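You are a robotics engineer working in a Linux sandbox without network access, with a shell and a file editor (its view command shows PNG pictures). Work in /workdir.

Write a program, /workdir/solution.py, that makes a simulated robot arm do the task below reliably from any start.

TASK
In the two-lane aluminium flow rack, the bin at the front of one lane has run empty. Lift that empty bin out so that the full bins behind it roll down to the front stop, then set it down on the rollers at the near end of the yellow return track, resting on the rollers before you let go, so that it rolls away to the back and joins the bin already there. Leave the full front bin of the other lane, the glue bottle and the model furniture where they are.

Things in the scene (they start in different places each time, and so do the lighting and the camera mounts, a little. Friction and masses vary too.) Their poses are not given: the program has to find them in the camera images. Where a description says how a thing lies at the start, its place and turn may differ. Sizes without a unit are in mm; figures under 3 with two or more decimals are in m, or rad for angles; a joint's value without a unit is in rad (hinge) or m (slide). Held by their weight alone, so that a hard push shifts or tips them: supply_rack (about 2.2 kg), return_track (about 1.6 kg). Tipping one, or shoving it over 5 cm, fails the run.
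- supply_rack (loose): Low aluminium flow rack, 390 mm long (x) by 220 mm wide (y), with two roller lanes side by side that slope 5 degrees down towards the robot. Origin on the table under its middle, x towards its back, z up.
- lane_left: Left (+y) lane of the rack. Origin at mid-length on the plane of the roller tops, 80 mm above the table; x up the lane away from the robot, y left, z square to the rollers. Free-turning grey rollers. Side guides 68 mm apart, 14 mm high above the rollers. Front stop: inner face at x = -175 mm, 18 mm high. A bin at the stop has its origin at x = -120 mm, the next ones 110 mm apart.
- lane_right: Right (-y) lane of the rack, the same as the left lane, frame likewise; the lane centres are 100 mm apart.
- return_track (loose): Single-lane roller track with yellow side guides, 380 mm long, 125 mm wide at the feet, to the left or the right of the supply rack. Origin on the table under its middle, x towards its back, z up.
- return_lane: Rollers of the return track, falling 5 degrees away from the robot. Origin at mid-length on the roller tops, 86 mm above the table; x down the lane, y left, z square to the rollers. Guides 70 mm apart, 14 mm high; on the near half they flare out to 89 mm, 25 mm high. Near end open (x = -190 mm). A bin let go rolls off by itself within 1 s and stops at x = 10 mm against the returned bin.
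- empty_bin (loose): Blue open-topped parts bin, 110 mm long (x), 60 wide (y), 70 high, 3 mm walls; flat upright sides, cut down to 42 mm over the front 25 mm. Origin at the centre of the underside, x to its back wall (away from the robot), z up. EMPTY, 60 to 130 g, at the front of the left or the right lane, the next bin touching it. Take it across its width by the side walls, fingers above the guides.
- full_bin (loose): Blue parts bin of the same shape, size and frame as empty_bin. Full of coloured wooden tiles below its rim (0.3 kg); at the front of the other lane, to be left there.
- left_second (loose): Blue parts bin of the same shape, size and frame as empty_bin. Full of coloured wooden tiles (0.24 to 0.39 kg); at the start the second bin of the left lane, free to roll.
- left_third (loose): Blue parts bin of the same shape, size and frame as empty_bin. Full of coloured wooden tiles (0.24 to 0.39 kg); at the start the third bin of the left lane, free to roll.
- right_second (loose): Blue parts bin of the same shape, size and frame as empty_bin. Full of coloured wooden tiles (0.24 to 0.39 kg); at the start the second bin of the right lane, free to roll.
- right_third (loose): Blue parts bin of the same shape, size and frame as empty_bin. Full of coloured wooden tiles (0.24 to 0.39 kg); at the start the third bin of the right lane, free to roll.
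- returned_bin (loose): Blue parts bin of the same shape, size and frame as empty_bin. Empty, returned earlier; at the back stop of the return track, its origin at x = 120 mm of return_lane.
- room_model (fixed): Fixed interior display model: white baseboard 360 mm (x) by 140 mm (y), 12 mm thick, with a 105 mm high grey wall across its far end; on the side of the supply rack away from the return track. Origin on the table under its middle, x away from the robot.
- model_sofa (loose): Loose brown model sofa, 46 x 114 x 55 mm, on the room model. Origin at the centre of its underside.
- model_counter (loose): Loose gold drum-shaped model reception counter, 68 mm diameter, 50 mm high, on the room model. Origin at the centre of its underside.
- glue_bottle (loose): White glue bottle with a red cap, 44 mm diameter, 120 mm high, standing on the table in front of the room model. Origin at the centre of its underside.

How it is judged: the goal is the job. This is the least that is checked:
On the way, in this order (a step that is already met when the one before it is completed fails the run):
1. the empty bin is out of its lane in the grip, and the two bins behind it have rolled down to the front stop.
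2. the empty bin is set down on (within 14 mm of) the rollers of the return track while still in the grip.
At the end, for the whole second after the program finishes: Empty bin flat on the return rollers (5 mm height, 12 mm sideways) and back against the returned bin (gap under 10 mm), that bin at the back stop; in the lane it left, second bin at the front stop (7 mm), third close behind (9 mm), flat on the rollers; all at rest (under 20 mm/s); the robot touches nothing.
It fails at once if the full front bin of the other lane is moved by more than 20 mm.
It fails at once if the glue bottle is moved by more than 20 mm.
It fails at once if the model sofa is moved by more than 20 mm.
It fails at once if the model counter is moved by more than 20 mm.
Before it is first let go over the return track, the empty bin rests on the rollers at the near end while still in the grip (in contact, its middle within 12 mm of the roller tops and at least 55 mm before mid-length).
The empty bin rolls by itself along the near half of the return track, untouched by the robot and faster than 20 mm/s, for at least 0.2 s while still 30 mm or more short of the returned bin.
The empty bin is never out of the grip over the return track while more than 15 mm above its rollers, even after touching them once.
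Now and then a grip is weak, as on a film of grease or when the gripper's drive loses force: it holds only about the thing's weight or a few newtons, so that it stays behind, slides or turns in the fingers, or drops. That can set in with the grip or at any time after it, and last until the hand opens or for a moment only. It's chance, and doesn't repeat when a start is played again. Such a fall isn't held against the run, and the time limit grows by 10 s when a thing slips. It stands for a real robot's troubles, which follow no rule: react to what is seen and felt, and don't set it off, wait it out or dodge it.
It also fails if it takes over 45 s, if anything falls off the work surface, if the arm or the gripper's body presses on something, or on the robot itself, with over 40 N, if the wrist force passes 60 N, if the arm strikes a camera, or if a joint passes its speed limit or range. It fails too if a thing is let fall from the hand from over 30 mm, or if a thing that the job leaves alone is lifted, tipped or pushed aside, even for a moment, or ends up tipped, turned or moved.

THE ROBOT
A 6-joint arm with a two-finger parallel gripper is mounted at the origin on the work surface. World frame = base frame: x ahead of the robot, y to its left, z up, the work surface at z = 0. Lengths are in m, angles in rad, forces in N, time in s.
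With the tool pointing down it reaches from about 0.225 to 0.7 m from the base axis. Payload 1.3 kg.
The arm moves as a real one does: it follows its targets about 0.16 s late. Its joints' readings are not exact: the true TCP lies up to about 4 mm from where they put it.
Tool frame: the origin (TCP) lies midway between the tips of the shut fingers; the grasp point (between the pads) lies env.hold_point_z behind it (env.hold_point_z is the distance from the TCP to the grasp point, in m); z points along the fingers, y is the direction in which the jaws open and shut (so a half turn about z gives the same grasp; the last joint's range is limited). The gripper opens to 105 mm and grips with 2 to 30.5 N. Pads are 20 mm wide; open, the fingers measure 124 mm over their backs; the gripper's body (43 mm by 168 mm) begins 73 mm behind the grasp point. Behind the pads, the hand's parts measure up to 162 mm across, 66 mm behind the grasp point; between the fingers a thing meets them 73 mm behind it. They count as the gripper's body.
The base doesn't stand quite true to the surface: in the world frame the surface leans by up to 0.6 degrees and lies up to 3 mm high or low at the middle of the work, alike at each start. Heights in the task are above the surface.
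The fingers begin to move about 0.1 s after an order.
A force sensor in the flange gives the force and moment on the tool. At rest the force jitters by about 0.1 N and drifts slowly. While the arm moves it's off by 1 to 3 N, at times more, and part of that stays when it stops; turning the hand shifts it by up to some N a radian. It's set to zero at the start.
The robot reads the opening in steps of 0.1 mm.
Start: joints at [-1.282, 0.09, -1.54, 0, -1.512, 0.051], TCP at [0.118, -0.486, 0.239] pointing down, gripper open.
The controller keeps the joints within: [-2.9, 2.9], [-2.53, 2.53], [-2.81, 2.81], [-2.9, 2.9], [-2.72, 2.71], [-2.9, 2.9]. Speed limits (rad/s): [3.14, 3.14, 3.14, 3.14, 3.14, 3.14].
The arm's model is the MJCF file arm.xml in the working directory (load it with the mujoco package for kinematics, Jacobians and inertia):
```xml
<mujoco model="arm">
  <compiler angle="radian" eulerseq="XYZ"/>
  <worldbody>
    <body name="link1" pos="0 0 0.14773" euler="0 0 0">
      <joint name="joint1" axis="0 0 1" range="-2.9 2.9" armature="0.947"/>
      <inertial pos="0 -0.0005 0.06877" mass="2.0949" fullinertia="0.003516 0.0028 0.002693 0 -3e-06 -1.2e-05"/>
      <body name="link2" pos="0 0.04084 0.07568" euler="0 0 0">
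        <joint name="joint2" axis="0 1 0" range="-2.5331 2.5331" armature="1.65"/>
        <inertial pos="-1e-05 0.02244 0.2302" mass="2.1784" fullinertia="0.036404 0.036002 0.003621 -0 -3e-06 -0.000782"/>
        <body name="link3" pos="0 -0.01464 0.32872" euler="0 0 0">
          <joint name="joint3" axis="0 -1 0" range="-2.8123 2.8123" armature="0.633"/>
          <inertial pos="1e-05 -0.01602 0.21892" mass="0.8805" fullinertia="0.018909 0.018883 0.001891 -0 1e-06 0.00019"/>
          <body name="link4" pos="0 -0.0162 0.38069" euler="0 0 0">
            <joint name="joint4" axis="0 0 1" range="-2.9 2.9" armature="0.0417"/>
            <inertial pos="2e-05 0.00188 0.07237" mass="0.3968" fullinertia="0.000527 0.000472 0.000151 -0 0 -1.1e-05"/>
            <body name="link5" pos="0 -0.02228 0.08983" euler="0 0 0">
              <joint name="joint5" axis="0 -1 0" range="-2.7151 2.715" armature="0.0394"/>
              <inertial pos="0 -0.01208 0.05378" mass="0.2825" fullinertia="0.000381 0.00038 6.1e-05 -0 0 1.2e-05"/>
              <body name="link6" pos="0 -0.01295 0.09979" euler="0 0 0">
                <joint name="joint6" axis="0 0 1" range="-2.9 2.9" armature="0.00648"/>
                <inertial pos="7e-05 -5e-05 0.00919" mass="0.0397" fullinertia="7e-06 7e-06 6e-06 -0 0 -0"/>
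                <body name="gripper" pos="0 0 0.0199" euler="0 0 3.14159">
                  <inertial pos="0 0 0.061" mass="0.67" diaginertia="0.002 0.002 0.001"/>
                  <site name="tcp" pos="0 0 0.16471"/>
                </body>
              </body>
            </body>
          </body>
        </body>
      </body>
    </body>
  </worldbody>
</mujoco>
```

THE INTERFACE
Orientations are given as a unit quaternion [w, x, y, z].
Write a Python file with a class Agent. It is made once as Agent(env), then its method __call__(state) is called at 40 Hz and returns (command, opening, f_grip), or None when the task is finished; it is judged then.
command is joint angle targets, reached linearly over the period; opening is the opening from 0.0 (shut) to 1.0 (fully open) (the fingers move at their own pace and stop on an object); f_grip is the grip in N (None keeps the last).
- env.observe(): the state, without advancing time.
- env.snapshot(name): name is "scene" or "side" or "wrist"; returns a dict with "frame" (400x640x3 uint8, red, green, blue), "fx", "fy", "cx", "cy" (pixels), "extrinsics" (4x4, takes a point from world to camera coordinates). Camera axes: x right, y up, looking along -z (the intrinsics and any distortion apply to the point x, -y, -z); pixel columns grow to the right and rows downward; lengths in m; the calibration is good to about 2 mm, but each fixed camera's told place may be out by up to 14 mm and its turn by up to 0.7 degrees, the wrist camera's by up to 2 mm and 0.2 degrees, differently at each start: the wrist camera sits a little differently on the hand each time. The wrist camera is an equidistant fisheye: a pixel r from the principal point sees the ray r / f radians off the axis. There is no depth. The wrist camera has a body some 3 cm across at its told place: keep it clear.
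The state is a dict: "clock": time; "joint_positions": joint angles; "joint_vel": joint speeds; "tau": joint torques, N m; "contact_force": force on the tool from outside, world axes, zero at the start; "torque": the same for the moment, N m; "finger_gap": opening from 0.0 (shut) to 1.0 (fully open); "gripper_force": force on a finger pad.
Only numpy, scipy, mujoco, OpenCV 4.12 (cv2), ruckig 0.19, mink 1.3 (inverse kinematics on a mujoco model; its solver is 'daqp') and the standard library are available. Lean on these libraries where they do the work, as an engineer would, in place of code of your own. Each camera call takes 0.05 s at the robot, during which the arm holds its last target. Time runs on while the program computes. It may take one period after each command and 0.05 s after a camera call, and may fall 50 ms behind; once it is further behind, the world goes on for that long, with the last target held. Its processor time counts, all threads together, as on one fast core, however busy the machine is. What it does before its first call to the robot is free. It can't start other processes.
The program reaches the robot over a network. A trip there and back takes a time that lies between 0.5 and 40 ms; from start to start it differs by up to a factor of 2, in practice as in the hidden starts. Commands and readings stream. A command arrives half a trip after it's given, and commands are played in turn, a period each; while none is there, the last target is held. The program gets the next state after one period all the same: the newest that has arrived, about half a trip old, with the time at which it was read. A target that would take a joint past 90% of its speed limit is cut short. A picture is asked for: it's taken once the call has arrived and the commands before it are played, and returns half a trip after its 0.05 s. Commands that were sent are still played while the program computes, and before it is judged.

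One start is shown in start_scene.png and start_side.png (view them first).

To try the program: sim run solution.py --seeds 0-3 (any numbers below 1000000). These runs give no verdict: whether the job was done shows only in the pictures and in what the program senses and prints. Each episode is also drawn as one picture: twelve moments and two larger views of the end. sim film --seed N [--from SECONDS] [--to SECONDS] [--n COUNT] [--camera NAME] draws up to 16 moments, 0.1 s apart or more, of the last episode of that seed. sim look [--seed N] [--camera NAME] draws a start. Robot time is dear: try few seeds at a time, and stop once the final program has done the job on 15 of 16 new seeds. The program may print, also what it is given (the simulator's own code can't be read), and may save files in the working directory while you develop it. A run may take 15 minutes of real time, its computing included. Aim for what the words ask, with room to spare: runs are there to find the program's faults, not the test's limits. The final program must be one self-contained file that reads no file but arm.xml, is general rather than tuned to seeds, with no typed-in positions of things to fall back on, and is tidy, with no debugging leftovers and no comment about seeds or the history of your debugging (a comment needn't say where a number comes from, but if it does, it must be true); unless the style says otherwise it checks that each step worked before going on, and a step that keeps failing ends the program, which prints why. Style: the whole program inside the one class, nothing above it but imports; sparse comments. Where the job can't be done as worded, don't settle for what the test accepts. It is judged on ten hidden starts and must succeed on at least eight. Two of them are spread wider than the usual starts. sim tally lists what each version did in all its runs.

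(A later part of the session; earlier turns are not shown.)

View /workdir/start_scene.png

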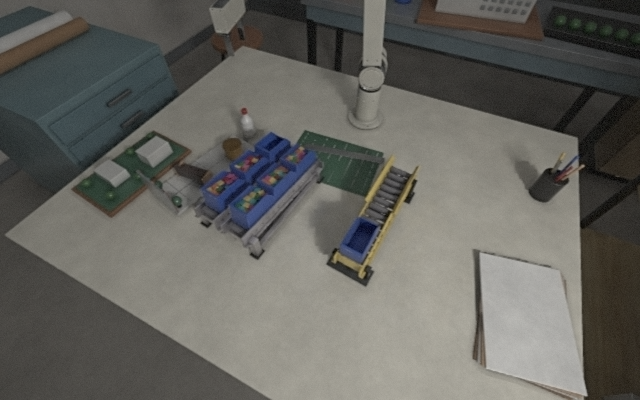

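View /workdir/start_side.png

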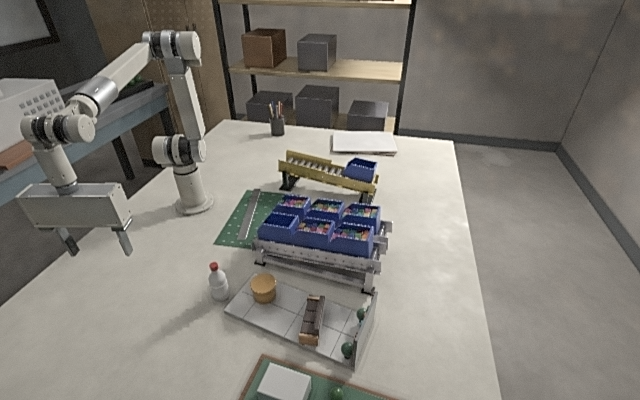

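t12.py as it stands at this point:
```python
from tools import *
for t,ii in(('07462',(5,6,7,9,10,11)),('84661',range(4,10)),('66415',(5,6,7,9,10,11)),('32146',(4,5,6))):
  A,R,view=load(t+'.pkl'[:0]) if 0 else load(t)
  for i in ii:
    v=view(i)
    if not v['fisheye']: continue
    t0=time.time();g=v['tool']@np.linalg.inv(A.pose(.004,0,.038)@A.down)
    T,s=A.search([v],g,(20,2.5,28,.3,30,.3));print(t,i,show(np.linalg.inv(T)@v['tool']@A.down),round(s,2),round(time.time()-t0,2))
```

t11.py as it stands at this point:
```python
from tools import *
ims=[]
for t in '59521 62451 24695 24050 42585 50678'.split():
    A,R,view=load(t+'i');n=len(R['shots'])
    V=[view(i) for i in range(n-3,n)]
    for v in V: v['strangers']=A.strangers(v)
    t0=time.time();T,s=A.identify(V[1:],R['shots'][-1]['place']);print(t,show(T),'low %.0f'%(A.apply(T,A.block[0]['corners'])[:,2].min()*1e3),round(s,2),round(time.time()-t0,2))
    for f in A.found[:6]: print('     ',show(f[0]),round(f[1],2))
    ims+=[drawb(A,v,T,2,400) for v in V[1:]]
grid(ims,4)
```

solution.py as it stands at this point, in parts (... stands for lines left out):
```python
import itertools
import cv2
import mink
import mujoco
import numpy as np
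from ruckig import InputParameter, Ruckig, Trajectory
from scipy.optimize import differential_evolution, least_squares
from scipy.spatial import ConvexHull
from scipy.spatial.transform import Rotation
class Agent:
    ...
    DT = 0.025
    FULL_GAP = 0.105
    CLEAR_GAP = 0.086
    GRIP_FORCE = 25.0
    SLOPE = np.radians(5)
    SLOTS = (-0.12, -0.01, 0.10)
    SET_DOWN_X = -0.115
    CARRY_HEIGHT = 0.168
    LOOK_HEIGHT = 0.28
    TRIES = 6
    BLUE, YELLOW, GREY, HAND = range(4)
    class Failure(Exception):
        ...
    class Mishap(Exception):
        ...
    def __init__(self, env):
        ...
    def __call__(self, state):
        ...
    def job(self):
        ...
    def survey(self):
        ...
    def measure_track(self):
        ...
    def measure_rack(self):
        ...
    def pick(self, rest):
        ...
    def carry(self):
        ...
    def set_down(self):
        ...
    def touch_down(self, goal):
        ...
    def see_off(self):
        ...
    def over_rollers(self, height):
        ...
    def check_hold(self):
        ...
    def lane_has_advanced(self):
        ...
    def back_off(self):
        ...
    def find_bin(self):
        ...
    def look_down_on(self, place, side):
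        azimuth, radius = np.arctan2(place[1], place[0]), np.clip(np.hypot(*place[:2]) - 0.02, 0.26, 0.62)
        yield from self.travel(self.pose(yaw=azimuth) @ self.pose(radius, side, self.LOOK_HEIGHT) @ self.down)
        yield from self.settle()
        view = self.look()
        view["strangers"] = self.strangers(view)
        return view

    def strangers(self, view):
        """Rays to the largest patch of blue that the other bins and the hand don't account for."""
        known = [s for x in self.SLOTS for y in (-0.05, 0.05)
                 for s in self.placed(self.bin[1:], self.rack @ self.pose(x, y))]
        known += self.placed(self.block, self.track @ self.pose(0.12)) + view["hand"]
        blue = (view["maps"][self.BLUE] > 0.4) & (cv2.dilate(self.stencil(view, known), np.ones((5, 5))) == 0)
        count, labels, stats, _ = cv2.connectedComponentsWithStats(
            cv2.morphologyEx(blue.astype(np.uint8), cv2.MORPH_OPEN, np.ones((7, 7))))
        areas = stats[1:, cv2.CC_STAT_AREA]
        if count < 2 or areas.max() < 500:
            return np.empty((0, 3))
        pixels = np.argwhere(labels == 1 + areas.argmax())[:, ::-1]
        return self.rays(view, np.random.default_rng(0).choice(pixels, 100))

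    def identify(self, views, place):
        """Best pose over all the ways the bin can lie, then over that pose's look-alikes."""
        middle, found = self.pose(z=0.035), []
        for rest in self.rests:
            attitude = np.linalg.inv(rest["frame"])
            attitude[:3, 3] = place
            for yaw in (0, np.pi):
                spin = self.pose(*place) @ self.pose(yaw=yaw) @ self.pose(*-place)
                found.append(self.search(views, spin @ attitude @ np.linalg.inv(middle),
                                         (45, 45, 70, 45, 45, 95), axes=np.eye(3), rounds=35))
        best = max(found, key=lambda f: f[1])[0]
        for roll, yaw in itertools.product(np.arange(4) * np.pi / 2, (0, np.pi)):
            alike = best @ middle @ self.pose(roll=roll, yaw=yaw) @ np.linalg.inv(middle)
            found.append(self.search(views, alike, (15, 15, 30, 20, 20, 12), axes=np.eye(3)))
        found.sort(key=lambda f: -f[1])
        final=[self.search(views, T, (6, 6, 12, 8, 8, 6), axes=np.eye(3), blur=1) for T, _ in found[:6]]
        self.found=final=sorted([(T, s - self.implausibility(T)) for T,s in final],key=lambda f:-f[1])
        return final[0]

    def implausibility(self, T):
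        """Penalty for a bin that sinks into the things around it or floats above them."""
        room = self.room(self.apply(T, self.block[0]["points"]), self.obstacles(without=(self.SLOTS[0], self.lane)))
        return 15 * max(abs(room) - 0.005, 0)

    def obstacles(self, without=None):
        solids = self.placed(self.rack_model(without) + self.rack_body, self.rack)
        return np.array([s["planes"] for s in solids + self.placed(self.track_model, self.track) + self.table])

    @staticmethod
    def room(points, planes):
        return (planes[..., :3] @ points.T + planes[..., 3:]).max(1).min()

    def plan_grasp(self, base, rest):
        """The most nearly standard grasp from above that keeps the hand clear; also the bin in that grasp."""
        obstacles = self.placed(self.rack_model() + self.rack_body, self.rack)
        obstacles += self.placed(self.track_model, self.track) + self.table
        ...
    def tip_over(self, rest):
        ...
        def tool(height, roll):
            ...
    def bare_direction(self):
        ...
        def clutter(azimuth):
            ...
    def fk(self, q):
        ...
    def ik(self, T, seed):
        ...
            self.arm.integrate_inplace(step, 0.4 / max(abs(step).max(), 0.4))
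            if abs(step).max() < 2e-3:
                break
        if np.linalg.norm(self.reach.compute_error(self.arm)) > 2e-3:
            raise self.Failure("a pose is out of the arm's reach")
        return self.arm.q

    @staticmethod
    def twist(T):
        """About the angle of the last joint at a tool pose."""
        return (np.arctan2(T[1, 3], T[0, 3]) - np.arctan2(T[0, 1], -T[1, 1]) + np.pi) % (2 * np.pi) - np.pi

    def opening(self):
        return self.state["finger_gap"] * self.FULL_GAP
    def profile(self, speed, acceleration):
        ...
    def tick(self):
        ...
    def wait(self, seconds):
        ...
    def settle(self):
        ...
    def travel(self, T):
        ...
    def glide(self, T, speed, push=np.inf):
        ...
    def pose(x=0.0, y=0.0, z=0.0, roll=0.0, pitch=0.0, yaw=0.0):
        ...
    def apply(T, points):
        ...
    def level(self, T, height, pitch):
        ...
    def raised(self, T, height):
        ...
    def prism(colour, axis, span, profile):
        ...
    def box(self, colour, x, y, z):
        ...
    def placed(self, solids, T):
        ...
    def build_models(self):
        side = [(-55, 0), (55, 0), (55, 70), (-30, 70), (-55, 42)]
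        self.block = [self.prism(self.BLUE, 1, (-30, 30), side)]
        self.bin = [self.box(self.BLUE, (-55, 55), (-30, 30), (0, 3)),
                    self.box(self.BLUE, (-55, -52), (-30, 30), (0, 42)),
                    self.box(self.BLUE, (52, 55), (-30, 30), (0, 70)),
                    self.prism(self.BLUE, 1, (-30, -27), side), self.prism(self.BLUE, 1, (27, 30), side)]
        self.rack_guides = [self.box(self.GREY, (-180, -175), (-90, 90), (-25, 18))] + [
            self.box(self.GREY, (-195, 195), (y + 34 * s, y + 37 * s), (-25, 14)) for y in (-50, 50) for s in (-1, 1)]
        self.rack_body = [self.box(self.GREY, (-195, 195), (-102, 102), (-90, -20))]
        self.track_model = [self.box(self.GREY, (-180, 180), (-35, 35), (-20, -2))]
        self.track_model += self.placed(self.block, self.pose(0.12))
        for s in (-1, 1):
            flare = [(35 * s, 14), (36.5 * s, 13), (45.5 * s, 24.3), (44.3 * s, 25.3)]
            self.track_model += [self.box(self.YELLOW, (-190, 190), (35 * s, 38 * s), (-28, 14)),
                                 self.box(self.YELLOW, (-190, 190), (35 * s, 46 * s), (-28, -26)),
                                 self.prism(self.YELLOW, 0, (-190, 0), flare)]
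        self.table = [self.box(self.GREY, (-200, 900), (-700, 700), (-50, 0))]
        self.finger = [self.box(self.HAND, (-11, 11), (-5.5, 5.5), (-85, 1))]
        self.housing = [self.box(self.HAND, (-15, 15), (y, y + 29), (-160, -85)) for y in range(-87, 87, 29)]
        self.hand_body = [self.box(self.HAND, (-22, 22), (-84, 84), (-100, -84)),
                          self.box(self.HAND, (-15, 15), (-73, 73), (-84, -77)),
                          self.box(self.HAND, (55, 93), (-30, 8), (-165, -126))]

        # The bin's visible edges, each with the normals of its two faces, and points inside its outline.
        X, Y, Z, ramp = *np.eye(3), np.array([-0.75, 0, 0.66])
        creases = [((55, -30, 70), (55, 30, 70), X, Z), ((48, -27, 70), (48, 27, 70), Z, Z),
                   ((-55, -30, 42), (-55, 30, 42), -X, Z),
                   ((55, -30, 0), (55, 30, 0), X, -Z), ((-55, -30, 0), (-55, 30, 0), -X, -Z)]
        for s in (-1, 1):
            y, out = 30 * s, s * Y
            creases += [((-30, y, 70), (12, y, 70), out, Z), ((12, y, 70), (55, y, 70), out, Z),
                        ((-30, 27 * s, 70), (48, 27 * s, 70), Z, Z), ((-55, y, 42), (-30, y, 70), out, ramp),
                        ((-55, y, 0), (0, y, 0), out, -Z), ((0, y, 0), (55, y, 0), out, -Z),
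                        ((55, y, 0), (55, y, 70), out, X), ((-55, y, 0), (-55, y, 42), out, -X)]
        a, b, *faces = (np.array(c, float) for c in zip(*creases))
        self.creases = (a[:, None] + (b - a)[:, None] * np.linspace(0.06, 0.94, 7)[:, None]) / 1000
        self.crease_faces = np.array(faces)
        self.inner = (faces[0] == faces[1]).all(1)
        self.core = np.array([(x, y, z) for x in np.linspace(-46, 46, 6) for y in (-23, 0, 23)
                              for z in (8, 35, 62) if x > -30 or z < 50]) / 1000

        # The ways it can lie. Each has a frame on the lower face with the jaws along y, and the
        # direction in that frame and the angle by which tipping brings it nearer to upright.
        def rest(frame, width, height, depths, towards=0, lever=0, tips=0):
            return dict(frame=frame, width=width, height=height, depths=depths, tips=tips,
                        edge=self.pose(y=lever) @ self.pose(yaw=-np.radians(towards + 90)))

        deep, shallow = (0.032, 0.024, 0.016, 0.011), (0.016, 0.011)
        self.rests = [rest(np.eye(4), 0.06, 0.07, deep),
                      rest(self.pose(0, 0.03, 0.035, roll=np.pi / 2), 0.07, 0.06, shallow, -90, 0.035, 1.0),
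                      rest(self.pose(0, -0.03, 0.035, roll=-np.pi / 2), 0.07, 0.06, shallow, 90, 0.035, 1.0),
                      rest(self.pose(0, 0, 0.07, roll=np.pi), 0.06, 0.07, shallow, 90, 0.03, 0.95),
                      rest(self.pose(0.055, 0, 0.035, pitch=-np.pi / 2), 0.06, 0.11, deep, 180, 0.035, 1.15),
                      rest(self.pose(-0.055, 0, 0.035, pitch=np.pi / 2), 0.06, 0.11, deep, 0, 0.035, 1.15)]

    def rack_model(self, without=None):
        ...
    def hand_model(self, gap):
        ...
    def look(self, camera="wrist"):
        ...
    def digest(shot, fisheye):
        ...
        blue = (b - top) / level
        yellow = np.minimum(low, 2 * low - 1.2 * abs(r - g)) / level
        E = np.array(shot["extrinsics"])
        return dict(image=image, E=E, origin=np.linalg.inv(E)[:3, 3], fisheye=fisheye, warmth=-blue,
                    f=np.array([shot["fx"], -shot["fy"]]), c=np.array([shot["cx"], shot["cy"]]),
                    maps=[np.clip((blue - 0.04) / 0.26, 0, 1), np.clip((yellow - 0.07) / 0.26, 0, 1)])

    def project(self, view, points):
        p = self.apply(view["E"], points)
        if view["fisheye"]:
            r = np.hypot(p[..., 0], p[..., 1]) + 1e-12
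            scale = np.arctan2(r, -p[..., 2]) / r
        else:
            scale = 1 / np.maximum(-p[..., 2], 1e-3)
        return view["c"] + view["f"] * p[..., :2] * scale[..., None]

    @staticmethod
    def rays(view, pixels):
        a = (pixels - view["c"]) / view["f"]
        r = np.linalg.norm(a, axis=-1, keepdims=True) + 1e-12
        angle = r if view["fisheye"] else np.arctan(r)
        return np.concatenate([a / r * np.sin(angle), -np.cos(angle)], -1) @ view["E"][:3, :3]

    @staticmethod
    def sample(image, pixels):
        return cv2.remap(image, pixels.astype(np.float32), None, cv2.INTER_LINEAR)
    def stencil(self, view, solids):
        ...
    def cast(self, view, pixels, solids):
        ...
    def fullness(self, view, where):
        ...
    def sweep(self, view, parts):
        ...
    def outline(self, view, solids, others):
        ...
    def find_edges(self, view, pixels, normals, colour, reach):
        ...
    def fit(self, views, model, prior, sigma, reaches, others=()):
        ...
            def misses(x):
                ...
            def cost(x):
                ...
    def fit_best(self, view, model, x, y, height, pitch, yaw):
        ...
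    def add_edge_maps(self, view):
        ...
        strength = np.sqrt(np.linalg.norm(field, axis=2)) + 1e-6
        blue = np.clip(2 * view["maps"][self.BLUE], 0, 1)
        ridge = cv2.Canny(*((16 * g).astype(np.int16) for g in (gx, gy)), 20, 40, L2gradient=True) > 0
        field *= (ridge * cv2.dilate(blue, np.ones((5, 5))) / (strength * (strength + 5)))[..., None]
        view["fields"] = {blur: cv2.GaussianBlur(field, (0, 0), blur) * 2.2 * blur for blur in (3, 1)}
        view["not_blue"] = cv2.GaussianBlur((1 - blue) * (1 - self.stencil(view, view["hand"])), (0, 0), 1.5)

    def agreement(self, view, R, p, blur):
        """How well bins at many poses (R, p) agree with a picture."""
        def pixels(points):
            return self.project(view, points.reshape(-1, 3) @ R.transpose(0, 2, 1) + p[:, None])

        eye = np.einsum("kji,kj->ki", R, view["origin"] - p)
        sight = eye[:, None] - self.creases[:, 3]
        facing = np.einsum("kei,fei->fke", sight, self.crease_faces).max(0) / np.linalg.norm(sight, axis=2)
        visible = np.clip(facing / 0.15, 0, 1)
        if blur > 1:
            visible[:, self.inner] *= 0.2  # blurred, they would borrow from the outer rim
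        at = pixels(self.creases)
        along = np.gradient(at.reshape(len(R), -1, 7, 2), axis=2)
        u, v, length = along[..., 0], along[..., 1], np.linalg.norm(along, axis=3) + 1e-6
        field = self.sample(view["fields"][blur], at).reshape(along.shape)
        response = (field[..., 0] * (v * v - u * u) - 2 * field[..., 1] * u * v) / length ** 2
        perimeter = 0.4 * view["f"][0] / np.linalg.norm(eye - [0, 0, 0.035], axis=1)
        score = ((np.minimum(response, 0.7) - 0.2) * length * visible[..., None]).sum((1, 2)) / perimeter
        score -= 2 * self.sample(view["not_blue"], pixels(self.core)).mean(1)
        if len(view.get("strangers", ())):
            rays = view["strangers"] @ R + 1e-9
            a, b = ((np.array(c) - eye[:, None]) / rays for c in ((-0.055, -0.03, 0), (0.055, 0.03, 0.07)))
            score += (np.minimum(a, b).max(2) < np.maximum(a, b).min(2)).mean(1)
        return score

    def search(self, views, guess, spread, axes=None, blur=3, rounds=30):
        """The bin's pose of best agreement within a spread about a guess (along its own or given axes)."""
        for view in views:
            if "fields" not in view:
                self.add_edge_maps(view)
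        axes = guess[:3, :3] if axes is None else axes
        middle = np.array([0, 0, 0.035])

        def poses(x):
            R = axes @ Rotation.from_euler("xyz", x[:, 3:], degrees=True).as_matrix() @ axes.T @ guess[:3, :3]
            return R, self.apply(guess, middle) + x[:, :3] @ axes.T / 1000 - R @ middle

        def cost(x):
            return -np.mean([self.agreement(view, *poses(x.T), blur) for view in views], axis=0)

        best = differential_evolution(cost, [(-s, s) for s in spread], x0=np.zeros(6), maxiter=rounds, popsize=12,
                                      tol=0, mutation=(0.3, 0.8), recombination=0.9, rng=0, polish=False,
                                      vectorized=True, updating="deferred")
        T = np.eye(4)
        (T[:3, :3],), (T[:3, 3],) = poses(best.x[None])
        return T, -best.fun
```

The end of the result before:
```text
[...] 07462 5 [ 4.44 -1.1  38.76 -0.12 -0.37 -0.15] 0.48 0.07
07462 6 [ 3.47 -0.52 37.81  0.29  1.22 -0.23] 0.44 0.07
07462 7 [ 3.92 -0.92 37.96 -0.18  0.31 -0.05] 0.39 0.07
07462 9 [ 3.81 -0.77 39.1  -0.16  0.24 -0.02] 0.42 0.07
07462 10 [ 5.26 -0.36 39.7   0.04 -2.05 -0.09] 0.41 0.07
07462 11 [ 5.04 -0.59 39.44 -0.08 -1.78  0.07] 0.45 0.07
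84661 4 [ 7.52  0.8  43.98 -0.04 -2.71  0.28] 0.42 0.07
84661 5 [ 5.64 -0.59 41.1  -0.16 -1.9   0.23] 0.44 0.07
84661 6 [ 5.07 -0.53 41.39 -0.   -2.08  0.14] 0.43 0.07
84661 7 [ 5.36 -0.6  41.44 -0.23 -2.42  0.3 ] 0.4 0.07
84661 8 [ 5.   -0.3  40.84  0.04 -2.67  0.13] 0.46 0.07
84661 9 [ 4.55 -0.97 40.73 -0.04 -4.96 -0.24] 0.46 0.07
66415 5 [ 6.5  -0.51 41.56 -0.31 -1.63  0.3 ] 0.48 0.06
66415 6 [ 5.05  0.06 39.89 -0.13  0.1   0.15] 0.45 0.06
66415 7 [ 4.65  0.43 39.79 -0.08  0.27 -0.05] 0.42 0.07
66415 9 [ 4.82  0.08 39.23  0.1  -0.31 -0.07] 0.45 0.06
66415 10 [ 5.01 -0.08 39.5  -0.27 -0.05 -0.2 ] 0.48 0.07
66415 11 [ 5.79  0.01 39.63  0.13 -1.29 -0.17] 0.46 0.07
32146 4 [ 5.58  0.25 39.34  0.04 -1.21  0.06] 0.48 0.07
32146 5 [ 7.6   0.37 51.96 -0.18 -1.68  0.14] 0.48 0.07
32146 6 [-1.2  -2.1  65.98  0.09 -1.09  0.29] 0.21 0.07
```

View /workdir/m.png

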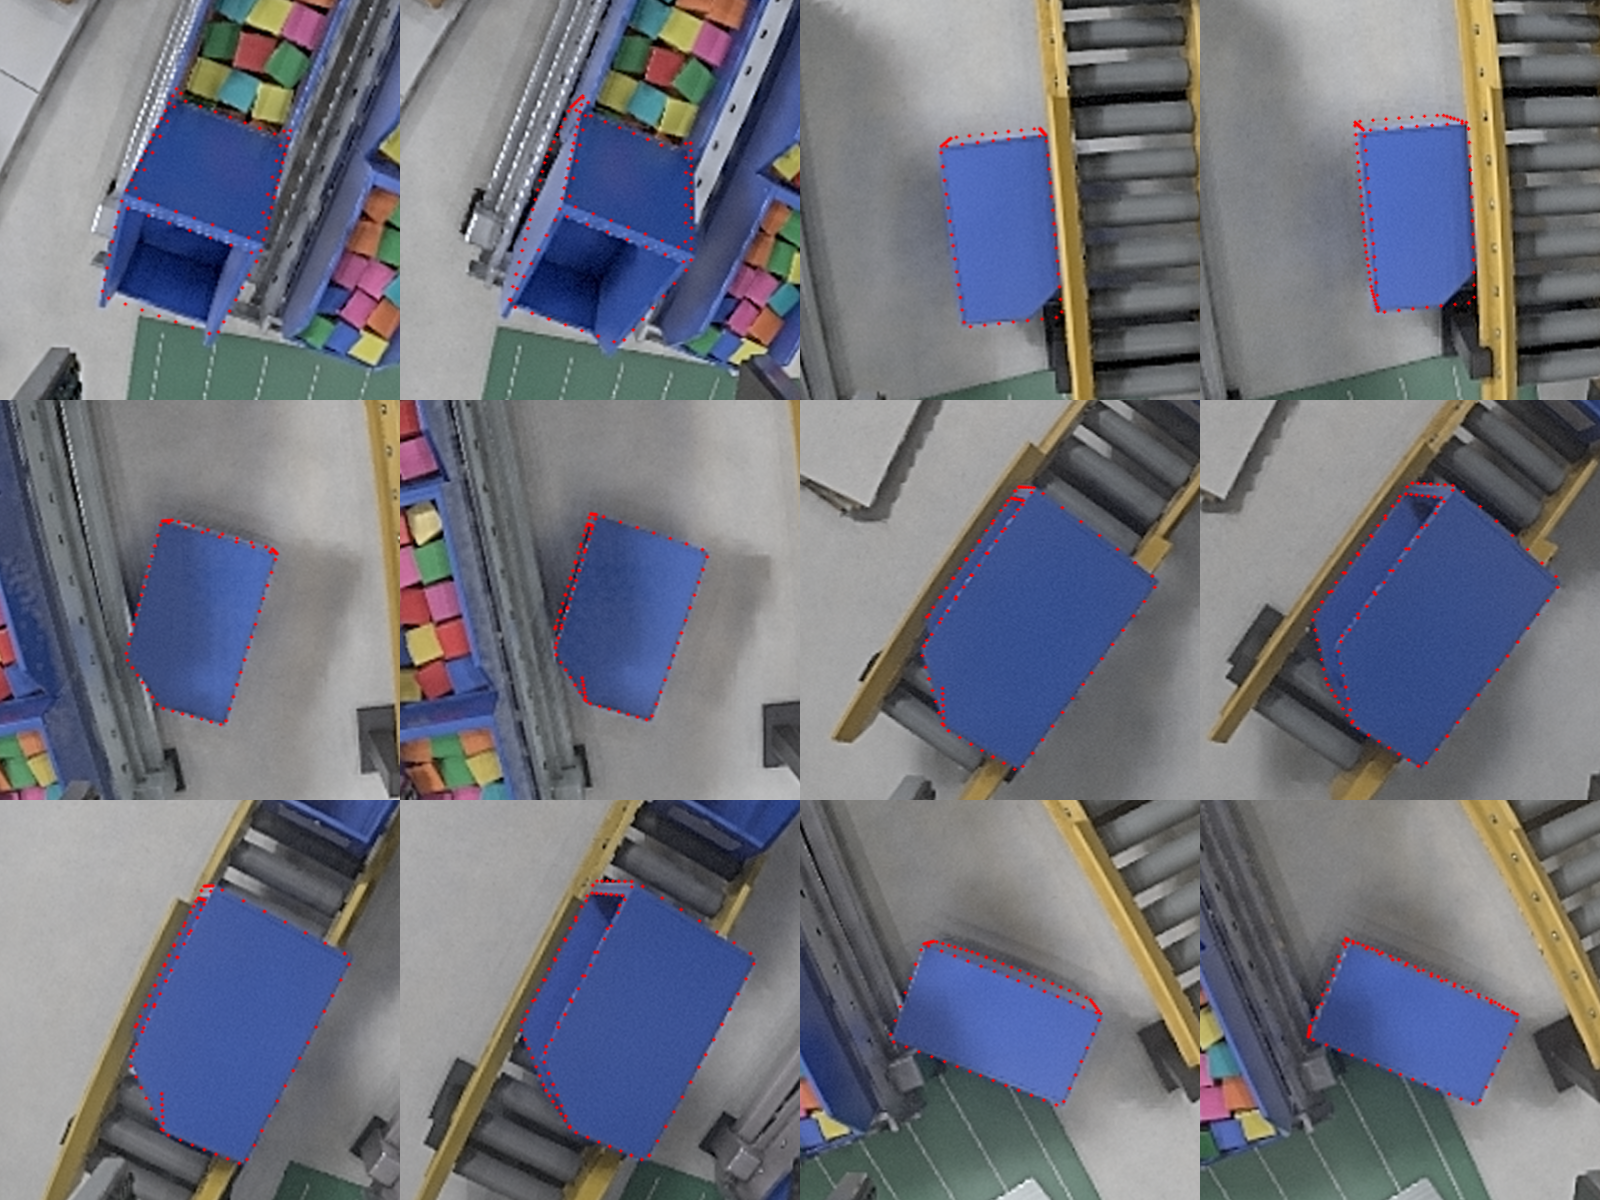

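```bash
cd /workdir; python - <<'E'
s=open('solution.py').read()
a=s.index("    def agreement(");b=s.index("    def search(")
s=s[:a]+'''    def agreement(self, view, R, p, blur):
        """How well bins at many poses (R, p) agree with a picture."""
        eye = np.einsum("kji,kj->ki", R, view["origin"] - p)

        def in_picture(points):
            world = points.reshape(-1, 3) @ R.transpose(0, 2, 1) + p[:, None]
            pixels = self.project(view, world)
            if "depth" not in view:
                return pixels, np.ones(pixels.shape[:2])
            return pixels, np.linalg.norm(world - view["origin"], axis=2) < self.sample(view["depth"], pixels / 4) + 0.01

        # An outer edge shows if one of its faces does; an inner one, if it is seen through the mouth.
        sight = eye[:, None] - self.creases[:, 3]
        facing = np.einsum("kei,fei->fke", sight, self.crease_faces).max(0) / np.linalg.norm(sight, axis=2)
        at, shown = in_picture(self.creases)
        shown = shown.reshape(len(R), -1, 7) * np.clip(facing / 0.15, 0, 1)[..., None]
        inside = self.creases[self.inside]
        sight = eye[:, None, None] - inside
        mouth = inside + sight * ((0.07 - inside[..., 2]) / np.maximum(sight[..., 2], 1e-6))[..., None]
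        shown[:, self.inside] *= 0.6 * (abs(mouth[..., 1]) < 0.024) * (mouth[..., 0] < 0.045) * (mouth[..., 0] > -0.06)
        if blur > 1:
            shown[:, self.inner_rim] *= 0.2  # blurred, it would borrow from the outer rim

        along = np.gradient(at.reshape(len(R), -1, 7, 2), axis=2)
        u, v, length = along[..., 0], along[..., 1], np.linalg.norm(along, axis=3) + 1e-6
        field = self.sample(view["fields"][blur], at).reshape(along.shape)
        response = (field[..., 0] * (v * v - u * u) - 2 * field[..., 1] * u * v) / length ** 2
        perimeter = 0.4 * view["f"][0] / np.linalg.norm(eye - [0, 0, 0.035], axis=1)
        expected = np.where(self.inside, 0.08, 0.2)[:, None]
        score = ((np.minimum(response, 0.7) - expected) * length * shown).sum((1, 2)) / perimeter
        at, shown = in_picture(self.core)
        score -= 2 * (self.sample(view["not_blue"], at) * shown).mean(1)
        if len(view.get("strangers", ())):
            rays = view["strangers"] @ R + 1e-9
            a, b = ((np.array(c) - eye[:, None]) / rays for c in ((-0.055, -0.03, 0), (0.055, 0.03, 0.07)))
            score += (np.minimum(a, b).max(2) < np.maximum(a, b).min(2)).mean(1)
        return score

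'''+s[b:]
s=s.replace('''        a, b, *faces = (np''','''            creases += [((-52, 27 * s, 3), (52, 27 * s, 3), Z, Z), ((52, 27 * s, 3), (52, 27 * s, 60), Z, Z),
                        ((-52, 27 * s, 3), (-52, 27 * s, 42), Z, Z), ((52 * s, -27, 3), (52 * s, 27, 3), Z, Z)]
        a, b, *faces = (np''')
s=s.replace("        self.inner = (faces[0] == faces[1]).all(1)\n","        self.inside = a[:, 2] == 3\n        self.inner_rim = (faces[0] == faces[1]).all(1) & ~self.inside\n")
s=s.replace('''        view["strangers"] = self.strangers(view)
''','''        view["strangers"] = self.strangers(view)
        self.add_depth(view)
''')
s=s.replace('''    def strangers(''','''    def add_depth(self, view):
        pixels = np.dstack(np.meshgrid(np.arange(0, 640, 4), np.arange(0, 400, 4)))
        solids = self.placed(self.rack_guides, self.rack) + self.placed(self.track_model, self.track)
        depth = self.cast(view, pixels.reshape(-1, 2), solids)[1]
        view["depth"] = cv2.erode(np.minimum(depth, 1).reshape(pixels.shape[:2]).astype(np.float32), np.ones((2, 2)))

    def strangers(''')
s=s.replace("for T, _ in found[:6]]","for T, _ in found[:10]]")
open('solution.py','w').write(s)
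E
sed -i "s/v\['strangers'\]=A.strangers(v)/v['strangers']=A.strangers(v);A.add_depth(v)/" t11.py
cat >> t11.py <<'E'
A,R,view=load('59521i');n=len(R['shots']);V=[view(i) for i in range(n-2,n)]
for v in V: v['strangers']=A.strangers(v);A.add_depth(v)
T,s=A.search(V,A.pose(.50,.12,.12,0,-1.05,-.1),(30,15,30,10,25,10),axes=np.eye(3),rounds=60);print(show(T),s)
T,s=A.search(V,T,(6,6,12,8,8,6),axes=np.eye(3),blur=1);print(show(T),s,A.implausibility(T));ims+=[drawb(A,v,T,2,400) for v in V];grid(ims,4)
E
python t11.py; python t12.py
```

View /workdir/m.png

```text
59521 [466.07 126.02  97.57  -0.19 -53.45 173.96] low 53 1.25 5.52
      [466.07 126.02  97.57  -0.19 -53.45 173.96] 1.25
      [457.41 125.88 123.08  -0.36  84.43  -5.78] 1.17
      [ 514.07  117.95  129.74 -173.18  -67.18  166.28] 1.16
      [514.03 117.7  134.85 168.11  68.42 -15.9 ] 1.14
      [ 482.82   88.1   110.97   80.25  -66.63 -177.44] 1.14
      [ 490.84  157.44  116.05  -99.13  -66.4  -177.88] 1.13
62451 [ 502.58 -101.62   68.38 -176.36   -4.08   -6.96] low -5 1.19 5.32
      [ 502.58 -101.62   68.38 -176.36   -4.08   -6.96] 1.19
      [505.03 -97.22   8.73  -4.     3.63 173.31] 1.17
      [505.13 -97.26   8.81  -3.95   3.64 173.28] 1.17
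      [495.81 -95.86   6.66   4.05   6.29  -6.  ] 1.17
      [504.33 -66.46  30.38  92.97   3.83  -5.84] 1.17
      [ 502.49 -101.58   67.89  176.45    3.97  172.92] 1.17
24695 [ 550.52 -166.7    34.18  -87.98   -1.85  -32.04] low 2 1.33 5.6
      [ 550.52 -166.7    34.18  -87.98   -1.85  -32.04] 1.33
      [ 549.97 -166.59   32.31  -88.1    -1.28  -31.97] 1.32
      [ 550.04 -167.6    34.42   89.67    1.48  148.21] 1.15
      [ 585.72 -109.86   30.74  -85.9     1.76  148.56] 1.14
      [ 585.86 -109.82   30.93  -86.07    1.92  148.52] 1.14
      [ 549.92 -167.57   33.84   89.67    0.55  148.2 ] 1.14
24050 [451.02 348.74 123.12 -77.05   5.32   2.75] low 89 1.59 5.49
      [451.02 348.74 123.12 -77.05   5.32   2.75] 1.59
      [450.99 348.74 123.28 -77.21   5.55   2.86] 1.59
      [ 454.32  348.78  124.     77.86    0.39 -176.16] 1.25
      [ 454.35  348.81  124.04   77.81    0.55 -176.14] 1.25
      [449.48 416.72 137.6  102.96   4.68   2.69] 1.24
      [449.55 417.04 137.45 101.84   4.74   2.37] 1.24
42585 [474.39 200.05 121.27 -77.75   4.46  -3.1 ] low 88 1.43 5.32
      [474.39 200.05 121.27 -77.75   4.46  -3.1 ] 1.43
      [474.43 200.09 121.34 -77.68   4.45  -3.07] 1.43
      [ 480.24  221.55  161.47 -159.34    5.05   -3.06] 1.18
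      [476.96 199.89 122.81  78.34  -0.45 177.65] 1.16
      [476.12 199.79 122.31  78.46  -1.56 177.47] 1.16
      [ 480.37  268.57  138.97 -100.06    1.41  178.06] 1.13
50678 [ 391.32 -173.23   73.93 -179.28   -0.61   43.54] low 3 1.35 5.19
      [ 391.32 -173.23   73.93 -179.28   -0.61   43.54] 1.35
      [ 391.16 -173.43   74.01  179.32    0.95 -136.46] 1.35
      [ 391.26 -173.68   75.16  179.42   -0.04 -136.34] 1.34
      [ 391.35 -173.58   73.38 -175.34   -1.25   43.45] 1.3
      [ 383.56 -179.8    14.12    1.11    8.75   43.56] 1.23
      [ 379.44 -177.58   12.71    5.19   10.51   44.52] 1.2
[489.41 124.46  92.36   1.57 -34.94  -7.23] 1.5280422444293924
[489.14 123.39  94.66  -0.06 -34.86  -6.65] 1.519486028722119 0
07462 5 [ 4.41 -0.79 38.77  0.26 -0.34 -0.3 ] 0.63 0.08
07462 6 [ 3.55 -0.37 38.24  0.12  1.2  -0.26] 0.6 0.08
07462 7 [ 3.95 -0.47 38.12  0.3   0.26 -0.17] 0.53 0.08
07462 9 [ 3.53 -0.44 39.46  0.12  0.71 -0.22] 0.57 0.08
07462 10 [ 5.11 -0.45 39.85  0.04 -1.83  0.02] 0.55 0.08
07462 11 [ 5.02 -0.48 39.68  0.07 -1.57 -0.03] 0.59 0.08
84661 4 [ 5.17 -0.66 40.19  0.03 -0.55 -0.29] 0.57 0.08
84661 5 [ 3.89 -0.49 40.51  0.04  0.3  -0.22] 0.58 0.08
84661 6 [ 5.39 -0.26 40.81  0.26 -3.26  0.16] 0.59 0.09
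84661 7 [ 5.63 -0.35 41.31 -0.09 -3.31  0.09] 0.56 0.09
84661 8 [ 5.4  -0.31 41.54 -0.03 -3.21  0.14] 0.63 0.09
84661 9 [ 4.28 -0.97 40.96  0.12 -4.45 -0.19] 0.62 0.09
66415 5 [ 6.34 -0.2  41.89  0.29 -1.29  0.29] 0.62 0.08
66415 6 [ 5.01  0.27 39.92 -0.09  0.13  0.01] 0.6 0.08
66415 7 [ 4.7   0.34 39.68 -0.02  0.16  0.07] 0.57 0.08
66415 9 [ 4.57  0.24 40.32  0.18  0.4  -0.08] 0.57 0.07
66415 10 [ 4.86  0.06 40.12  0.13  0.54 -0.08] 0.6 0.08
66415 11 [ 5.01  0.08 39.32  0.3  -0.02 -0.08] 0.59 0.08
32146 4 [ 5.49  0.28 39.6  -0.   -0.95 -0.04] 0.57 0.08
32146 5 [ 7.5   0.38 51.84 -0.27 -1.64  0.24] 0.55 0.08
32146 6 [ 5.56 -1.95 66.32  0.28 -3.04 -0.31] 0.34 0.08
```

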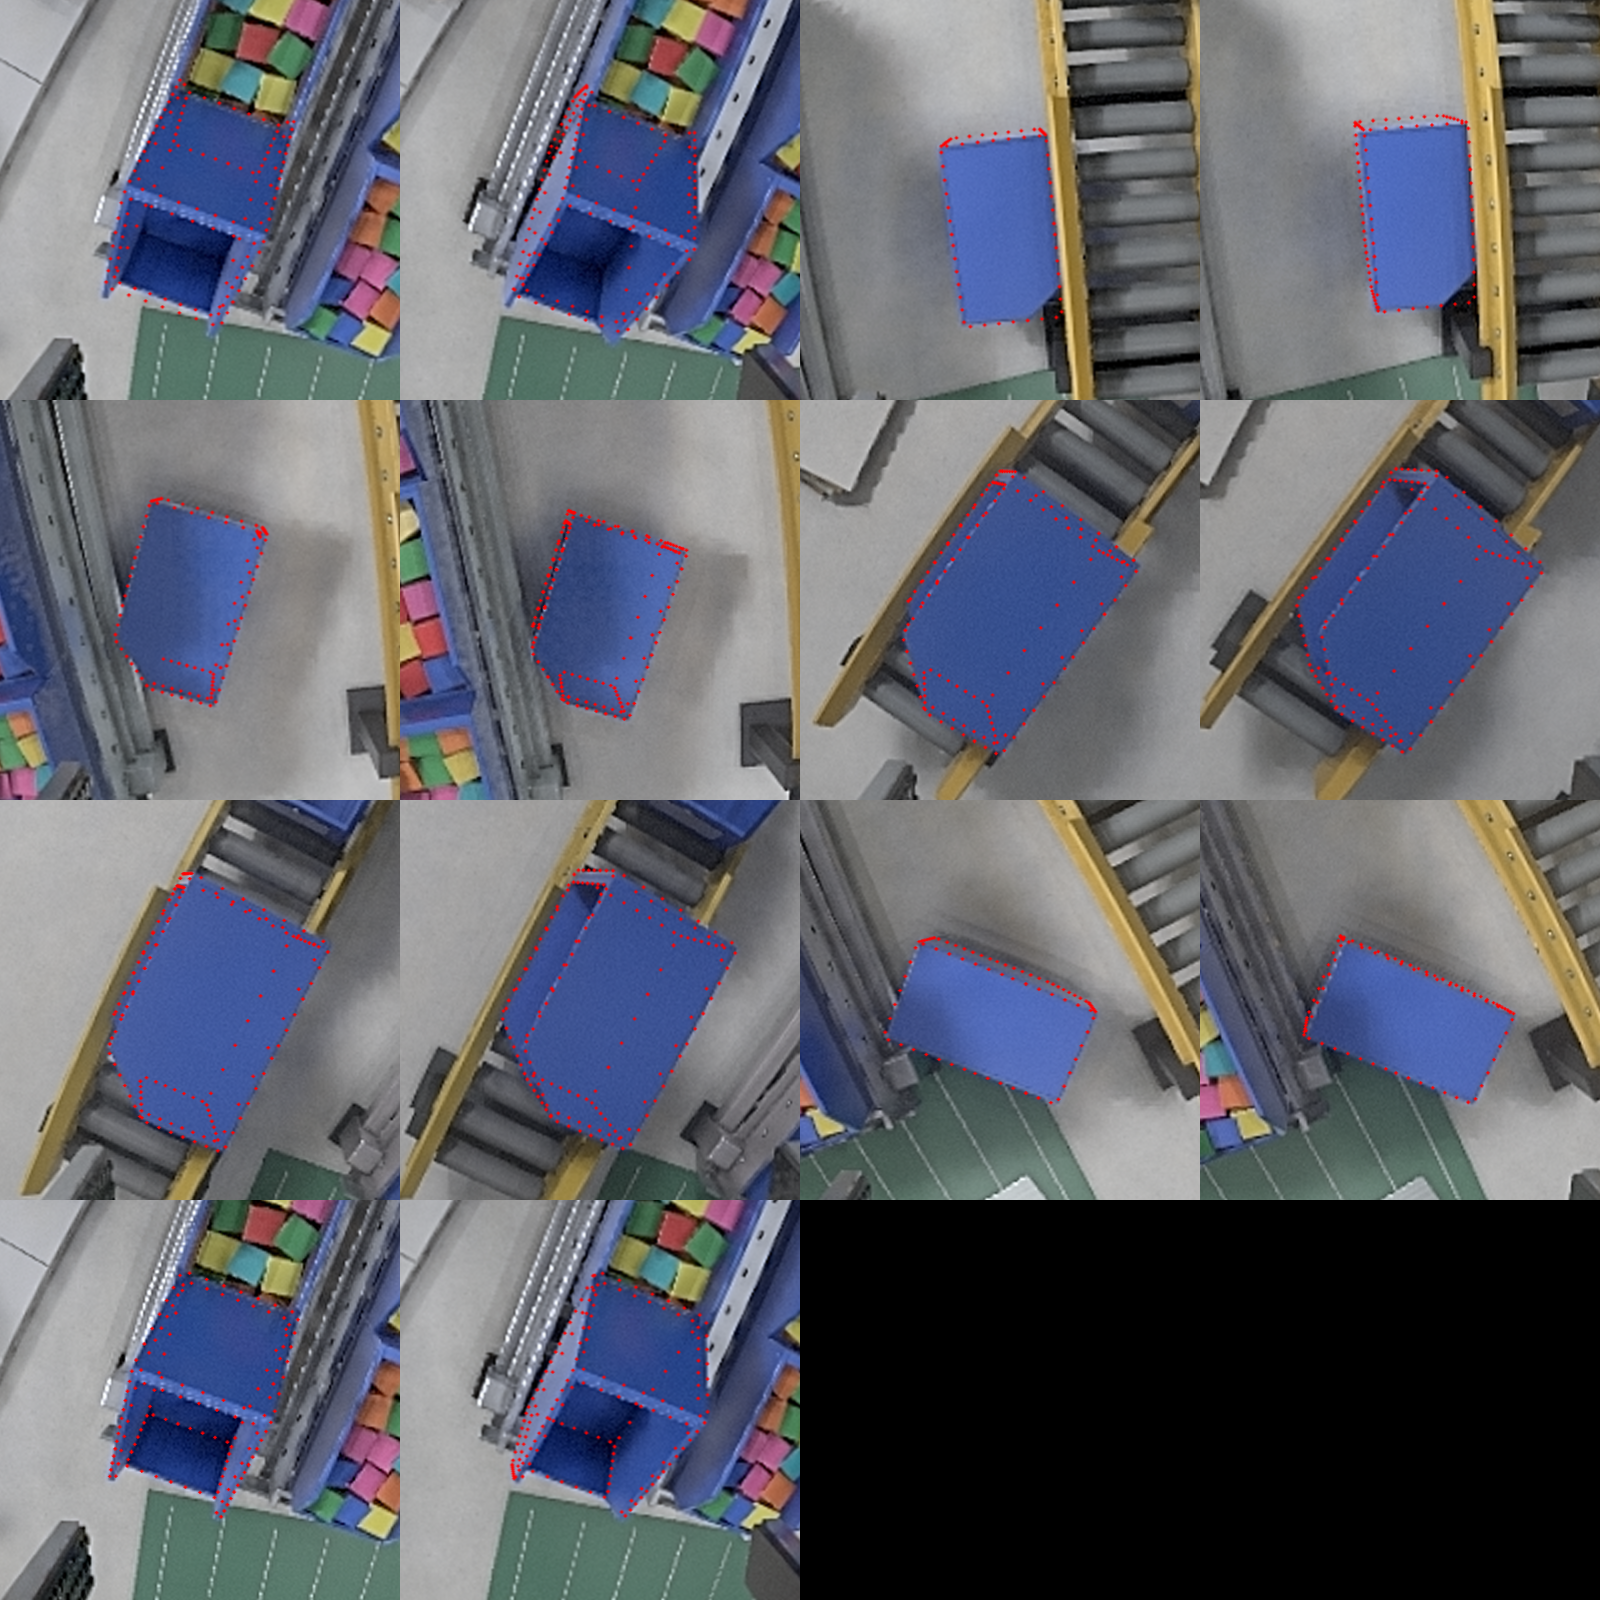

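```bash
cd /workdir; python - <<'E'
s=open('solution.py').read()
def between(a,b,new):
    global s
    i=s.index(a);j=s.index(b);s=s[:i]+new+s[j:]
between("    def agreement(","    def search(",'''    def agreement(self, view, R, p, blur):
        """How well bins at many poses (R, p) agree with a picture."""
        count, on_edges = len(R), self.creases.size // 3
        eye = np.einsum("kji,kj->ki", R, view["origin"] - p).astype(np.float32)
        R = R.astype(np.float32)
        seen = (view["E"][:3, :3].astype(np.float32) @ R) @ (self.probes.T - eye[:, :, None])
        pixels = self.lens(view, *seen.transpose(1, 0, 2))
        shown = np.ones(pixels.shape[:2], np.float32)
        if "depth" in view:
            shown *= np.sqrt((seen * seen).sum(1)) < self.sample(view["depth"], pixels / 4) + 0.01
        score = -2 * (self.sample(view["not_blue"], pixels[:, on_edges:]) * shown[:, on_edges:]).mean(1)

        # An outer edge shows if one of its faces does; an inner one, if it is seen through the mouth.
        sight = eye[:, None] - self.creases[:, 2]
        facing = np.einsum("kei,fei->fke", sight, self.crease_faces).max(0) / np.linalg.norm(sight, axis=2)
        shown = shown[:, :on_edges].reshape(count, len(self.creases), -1) * np.clip(facing / 0.15, 0, 1)[..., None]
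        x, y, z = self.creases[self.inside].transpose(2, 0, 1)
        ex, ey, ez = eye.T[..., None, None]
        t = (0.07 - z) / np.maximum(ez - z, 1e-6)
        shown[:, self.inside] *= 0.6 * (abs(y + t * (ey - y)) < 0.024) * (abs(x + t * (ex - x) + 0.007) < 0.052)
        if blur > 1:
            shown[:, self.inner_rim] *= 0.2  # blurred, it would borrow from the outer rim

        at = pixels[:, :on_edges].reshape(*shown.shape, 2)
        u, v = (at[:, :, -1] - at[:, :, 0]).transpose(2, 0, 1)[..., None]
        length = np.hypot(u, v) + 1e-6
        field = self.sample(view["fields"][blur], pixels[:, :on_edges]).reshape(at.shape)
        response = field[..., 0] * ((v * v - u * u) / length ** 2) - field[..., 1] * (2 * u * v / length ** 2)
        response = np.minimum(response, 0.7) - np.where(self.inside, 0.08, 0.2)[:, None]
        perimeter = 0.35 * view["f"][0] / np.linalg.norm(eye - [0, 0, 0.035], axis=1)
        score += (response * length * shown).mean(2).sum(1) / perimeter

        if len(view.get("strangers", ())):
            rays = R.transpose(0, 2, 1) @ view["strangers"].T.astype(np.float32) + 1e-9
            a, b = ((np.float32(c) - eye)[..., None] / rays for c in ((-0.055, -0.03, 0), (0.055, 0.03, 0.07)))
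            score += (np.minimum(a, b).max(1) < np.maximum(a, b).min(1)).mean(1)
        return score

''')
between("    def project(","    @staticmethod\n    def rays(",'''    def project(self, view, points):
        return self.lens(view, *np.moveaxis(self.apply(view["E"], points), -1, 0))

    @staticmethod
    def lens(view, x, y, z):
        if view["fisheye"]:
            r = np.sqrt(x * x + y * y) + 1e-9
            scale = np.arctan2(r, -z) / r
        else:
            scale = 1 / np.maximum(-z, 1e-3)
        (fx, fy), (cx, cy) = view["f"].tolist(), view["c"].tolist()
        return np.stack([cx + fx * scale * x, cy + fy * scale * y], -1)

''')
between("        self.creases = (a","        # The ways it can lie",'''        self.creases = np.float32(a[:, None] + (b - a)[:, None] * np.linspace(0.08, 0.92, 5)[:, None]) / 1000
        self.crease_faces = np.float32(faces)
        self.inside = a[:, 2] == 3
        self.inner_rim = (faces[0] == faces[1]).all(1) & ~self.inside
        core = [p for p in itertools.product(np.linspace(-46, 46, 5), (-23, 0, 23), (8, 35, 62)) if p[0] > -30 or p[2] < 50]
        self.probes = np.vstack([self.creases.reshape(-1, 3), np.float32(core) / 1000])

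''')
s=s.replace("choice(pixels, 100)","choice(pixels, 80)")
between("    def identify(","    def implausibility(",'''    def identify(self, views, place):
        """Best pose from three families of guesses: flat on the table, askew, and as it was carried."""
        world, middle = np.eye(3), self.pose(z=0.035)
        rays = views[-1]["strangers"] if len(views[-1]["strangers"]) else views[0]["strangers"]
        along = np.linalg.eigh(np.cov((rays[:, :2] / rays[:, 2:]).T))[1][:, 1]
        found = []
        for rest, turn in itertools.product(self.rests, (0, np.pi)):
            heading = self.pose(*place[:2], yaw=np.arctan2(along[1], along[0]) + turn)
            flat = heading @ np.linalg.inv(rest["frame"])
            on_end = rest["height"] > 0.1
            found.append(self.search(views, flat, (30, 30, 4, 1, 1, 90 if on_end else 25), world, rounds=12))
            if not on_end:
                found.append(self.search(views, self.pose(z=0.07) @ flat, (25, 25, 65, 45, 25, 20),
                                         heading[:3, :3], rounds=15))
        for height, pitch in itertools.product((0.12, 0.17), (-0.6, 0)):
            carried = self.level(self.where, 0, pitch)
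            carried[:3, 3] = *place[:2], height
            found.append(self.search(views, carried @ np.linalg.inv(middle), (45, 25, 30, 25, 25, 15), rounds=18))
        found.sort(key=lambda f: self.implausibility(f[0]) / 3 - f[1])
        found = [self.search(views, T, (10, 10, 15, 10, 10, 8), world, rounds=15) for T, _ in found[:5]]
        found = [self.search(views, T, (3, 3, 6, 4, 4, 3), world, blur=1, rounds=12) for T, _ in found]
        self.found=sorted(((T, score - self.implausibility(T)) for T, score in found), key=lambda f: -f[1])
        return max(((T, score - self.implausibility(T)) for T, score in found), key=lambda f: f[1])

''')
open('solution.py','w').write(s)
E
sed -i '/^A,R,view=load(.59521i.);n/,$d' t11.py; sed -i "s/    t0=time.time();T,s=A.identify/    A.where=R['shots'][-1]['where'];t0=time.time();T,s=A.identify/" t11.py
python t11.py; python t12.py
```

```text
59521 [489.27 123.63  95.17  -0.03 -34.91  -6.63] low 64 1.5 1.06
      [489.27 123.63  95.17  -0.03 -34.91  -6.63] 1.5
      [489.27 123.61  94.96  -0.03 -34.89  -6.56] 1.5
      [478.73 123.53  69.48  -2.73  -2.33 171.67] 1.07
      [483.7  124.91  83.19   0.86  -1.64  -4.14] 1.04
      [461.37 124.97  56.7    2.67  19.58  -7.63] 0.91
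62451 [ 502.52 -101.8    68.77  176.62    4.06  172.81] low -7 1.17 1.04
      [ 502.52 -101.8    68.77  176.62    4.06  172.81] 1.17
      [504.6  -97.33   7.42   3.97  -1.31  -6.08] 1.12
      [505.5  -78.41  20.58  67.87  -4.08  -8.01] 1.07
      [505.54 -98.06  -5.29  -3.36   3.06 170.84] 1.02
      [505.31 -98.08  -5.66  -3.28   2.75 170.78] 1.02
24695 [ 550.29 -167.09   35.34  -88.76   -1.26  -31.9 ] low 4 1.31 1.05
      [ 550.29 -167.09   35.34  -88.76   -1.26  -31.9 ] 1.31
      [ 547.46 -164.35   32.41  -87.64    7.7   -31.68] 1.27
      [ 585.85 -110.08   31.23  -85.41    1.35  148.29] 1.15
      [ 585.89 -110.31   28.12   84.92   -2.41  -32.26] 1.13
      [ 565.77 -145.96   28.02   -9.23    0.52  -31.36] 0.96
24050 [451.48 348.76 123.01 -77.32   5.7    3.13] low 88 1.56 1.02
      [451.48 348.76 123.01 -77.32   5.7    3.13] 1.56
      [ 449.78  416.92  138.97 -101.85   -3.84 -176.65] 1.23
      [449.74 416.18 135.1  103.3    2.88   3.76] 1.2
      [ 453.08  369.8   162.   -158.56    0.13    3.34] 1.17
      [ 453.06  369.48  160.55  158.29    0.22 -176.57] 1.07
42585 [474.12 200.18 121.58 -77.43   5.23  -3.08] low 87 1.38 0.99
      [474.12 200.18 121.58 -77.43   5.23  -3.08] 1.38
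      [ 479.57  221.26  160.77 -159.02    3.39   -3.34] 1.17
      [475.88 199.84 121.61  77.83  -2.56 176.85] 1.13
      [480.59 268.46 138.11 100.16   2.53  -1.95] 1.1
      [483.15 268.7  142.95 -99.83   2.75 176.99] 1.09
50678 [ 391.59 -173.68   75.77  179.16   -0.18 -136.34] low 5 1.32 1.0
      [ 391.59 -173.68   75.77  179.16   -0.18 -136.34] 1.32
      [ 391.41 -173.42   74.65 -178.93   -0.39   43.59] 1.32
      [ 391.34 -173.66   75.66 -179.16   -0.36   43.4 ] 1.32
      [ 392.78 -171.24   10.48   -1.13    1.3  -135.97] 1.19
      [ 392.49 -171.49   10.51   -1.16    0.89 -135.92] 1.19
07462 5 [ 5.32  0.12 41.01 -0.15 -0.84  0.05] 0.6 0.05
07462 6 [ 3.07 -1.   37.02  0.29  0.96 -0.29] 0.57 0.05
07462 7 [ 3.97 -0.35 38.88  0.17 -0.05 -0.12] 0.52 0.05
07462 9 [ 5.05 -0.67 39.41  0.01 -1.36  0.01] 0.54 0.05
07462 10 [ 5.44 -0.66 39.93 -0.01 -1.9   0.11] 0.53 0.05
07462 11 [ 4.96 -0.72 39.47 -0.09 -2.25 -0.04] 0.56 0.05
84661 4 [ 5.19 -0.28 39.96  0.22 -0.72  0.02] 0.55 0.06
84661 5 [ 5.63 -0.45 40.81  0.21 -2.31  0.29] 0.56 0.06
84661 6 [ 4.77 -0.56 39.62  0.27 -2.06  0.28] 0.57 0.06
84661 7 [ 5.25 -0.34 40.4   0.02 -2.81 -0.15] 0.53 0.06
84661 8 [ 4.93 -0.75 40.19 -0.01 -2.7  -0.23] 0.58 0.06
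84661 9 [ 3.55 -1.15 40.79  0.3  -3.03 -0.11] 0.56 0.06
66415 5 [ 6.46 -0.02 42.46  0.03 -1.23  0.09] 0.6 0.05
66415 6 [ 4.8   0.05 39.66  0.03  0.2  -0.15] 0.57 0.05
66415 7 [ 4.49  0.34 39.63  0.04 -0.01  0.3 ] 0.54 0.05
66415 9 [ 4.89  0.25 41.11  0.08  0.25  0.23] 0.55 0.05
66415 10 [ 4.95 -0.03 40.46  0.29  0.18 -0.04] 0.59 0.05
66415 11 [ 5.12 -0.1  40.57  0.01 -0.1  -0.02] 0.56 0.05
32146 4 [ 5.89  0.41 39.62 -0.11 -1.31 -0.01] 0.55 0.05
32146 5 [ 7.45  0.21 51.66 -0.11 -1.81  0.08] 0.54 0.05
32146 6 [ 5.53 -1.7  66.29  0.02 -2.69 -0.3 ] 0.32 0.05
```

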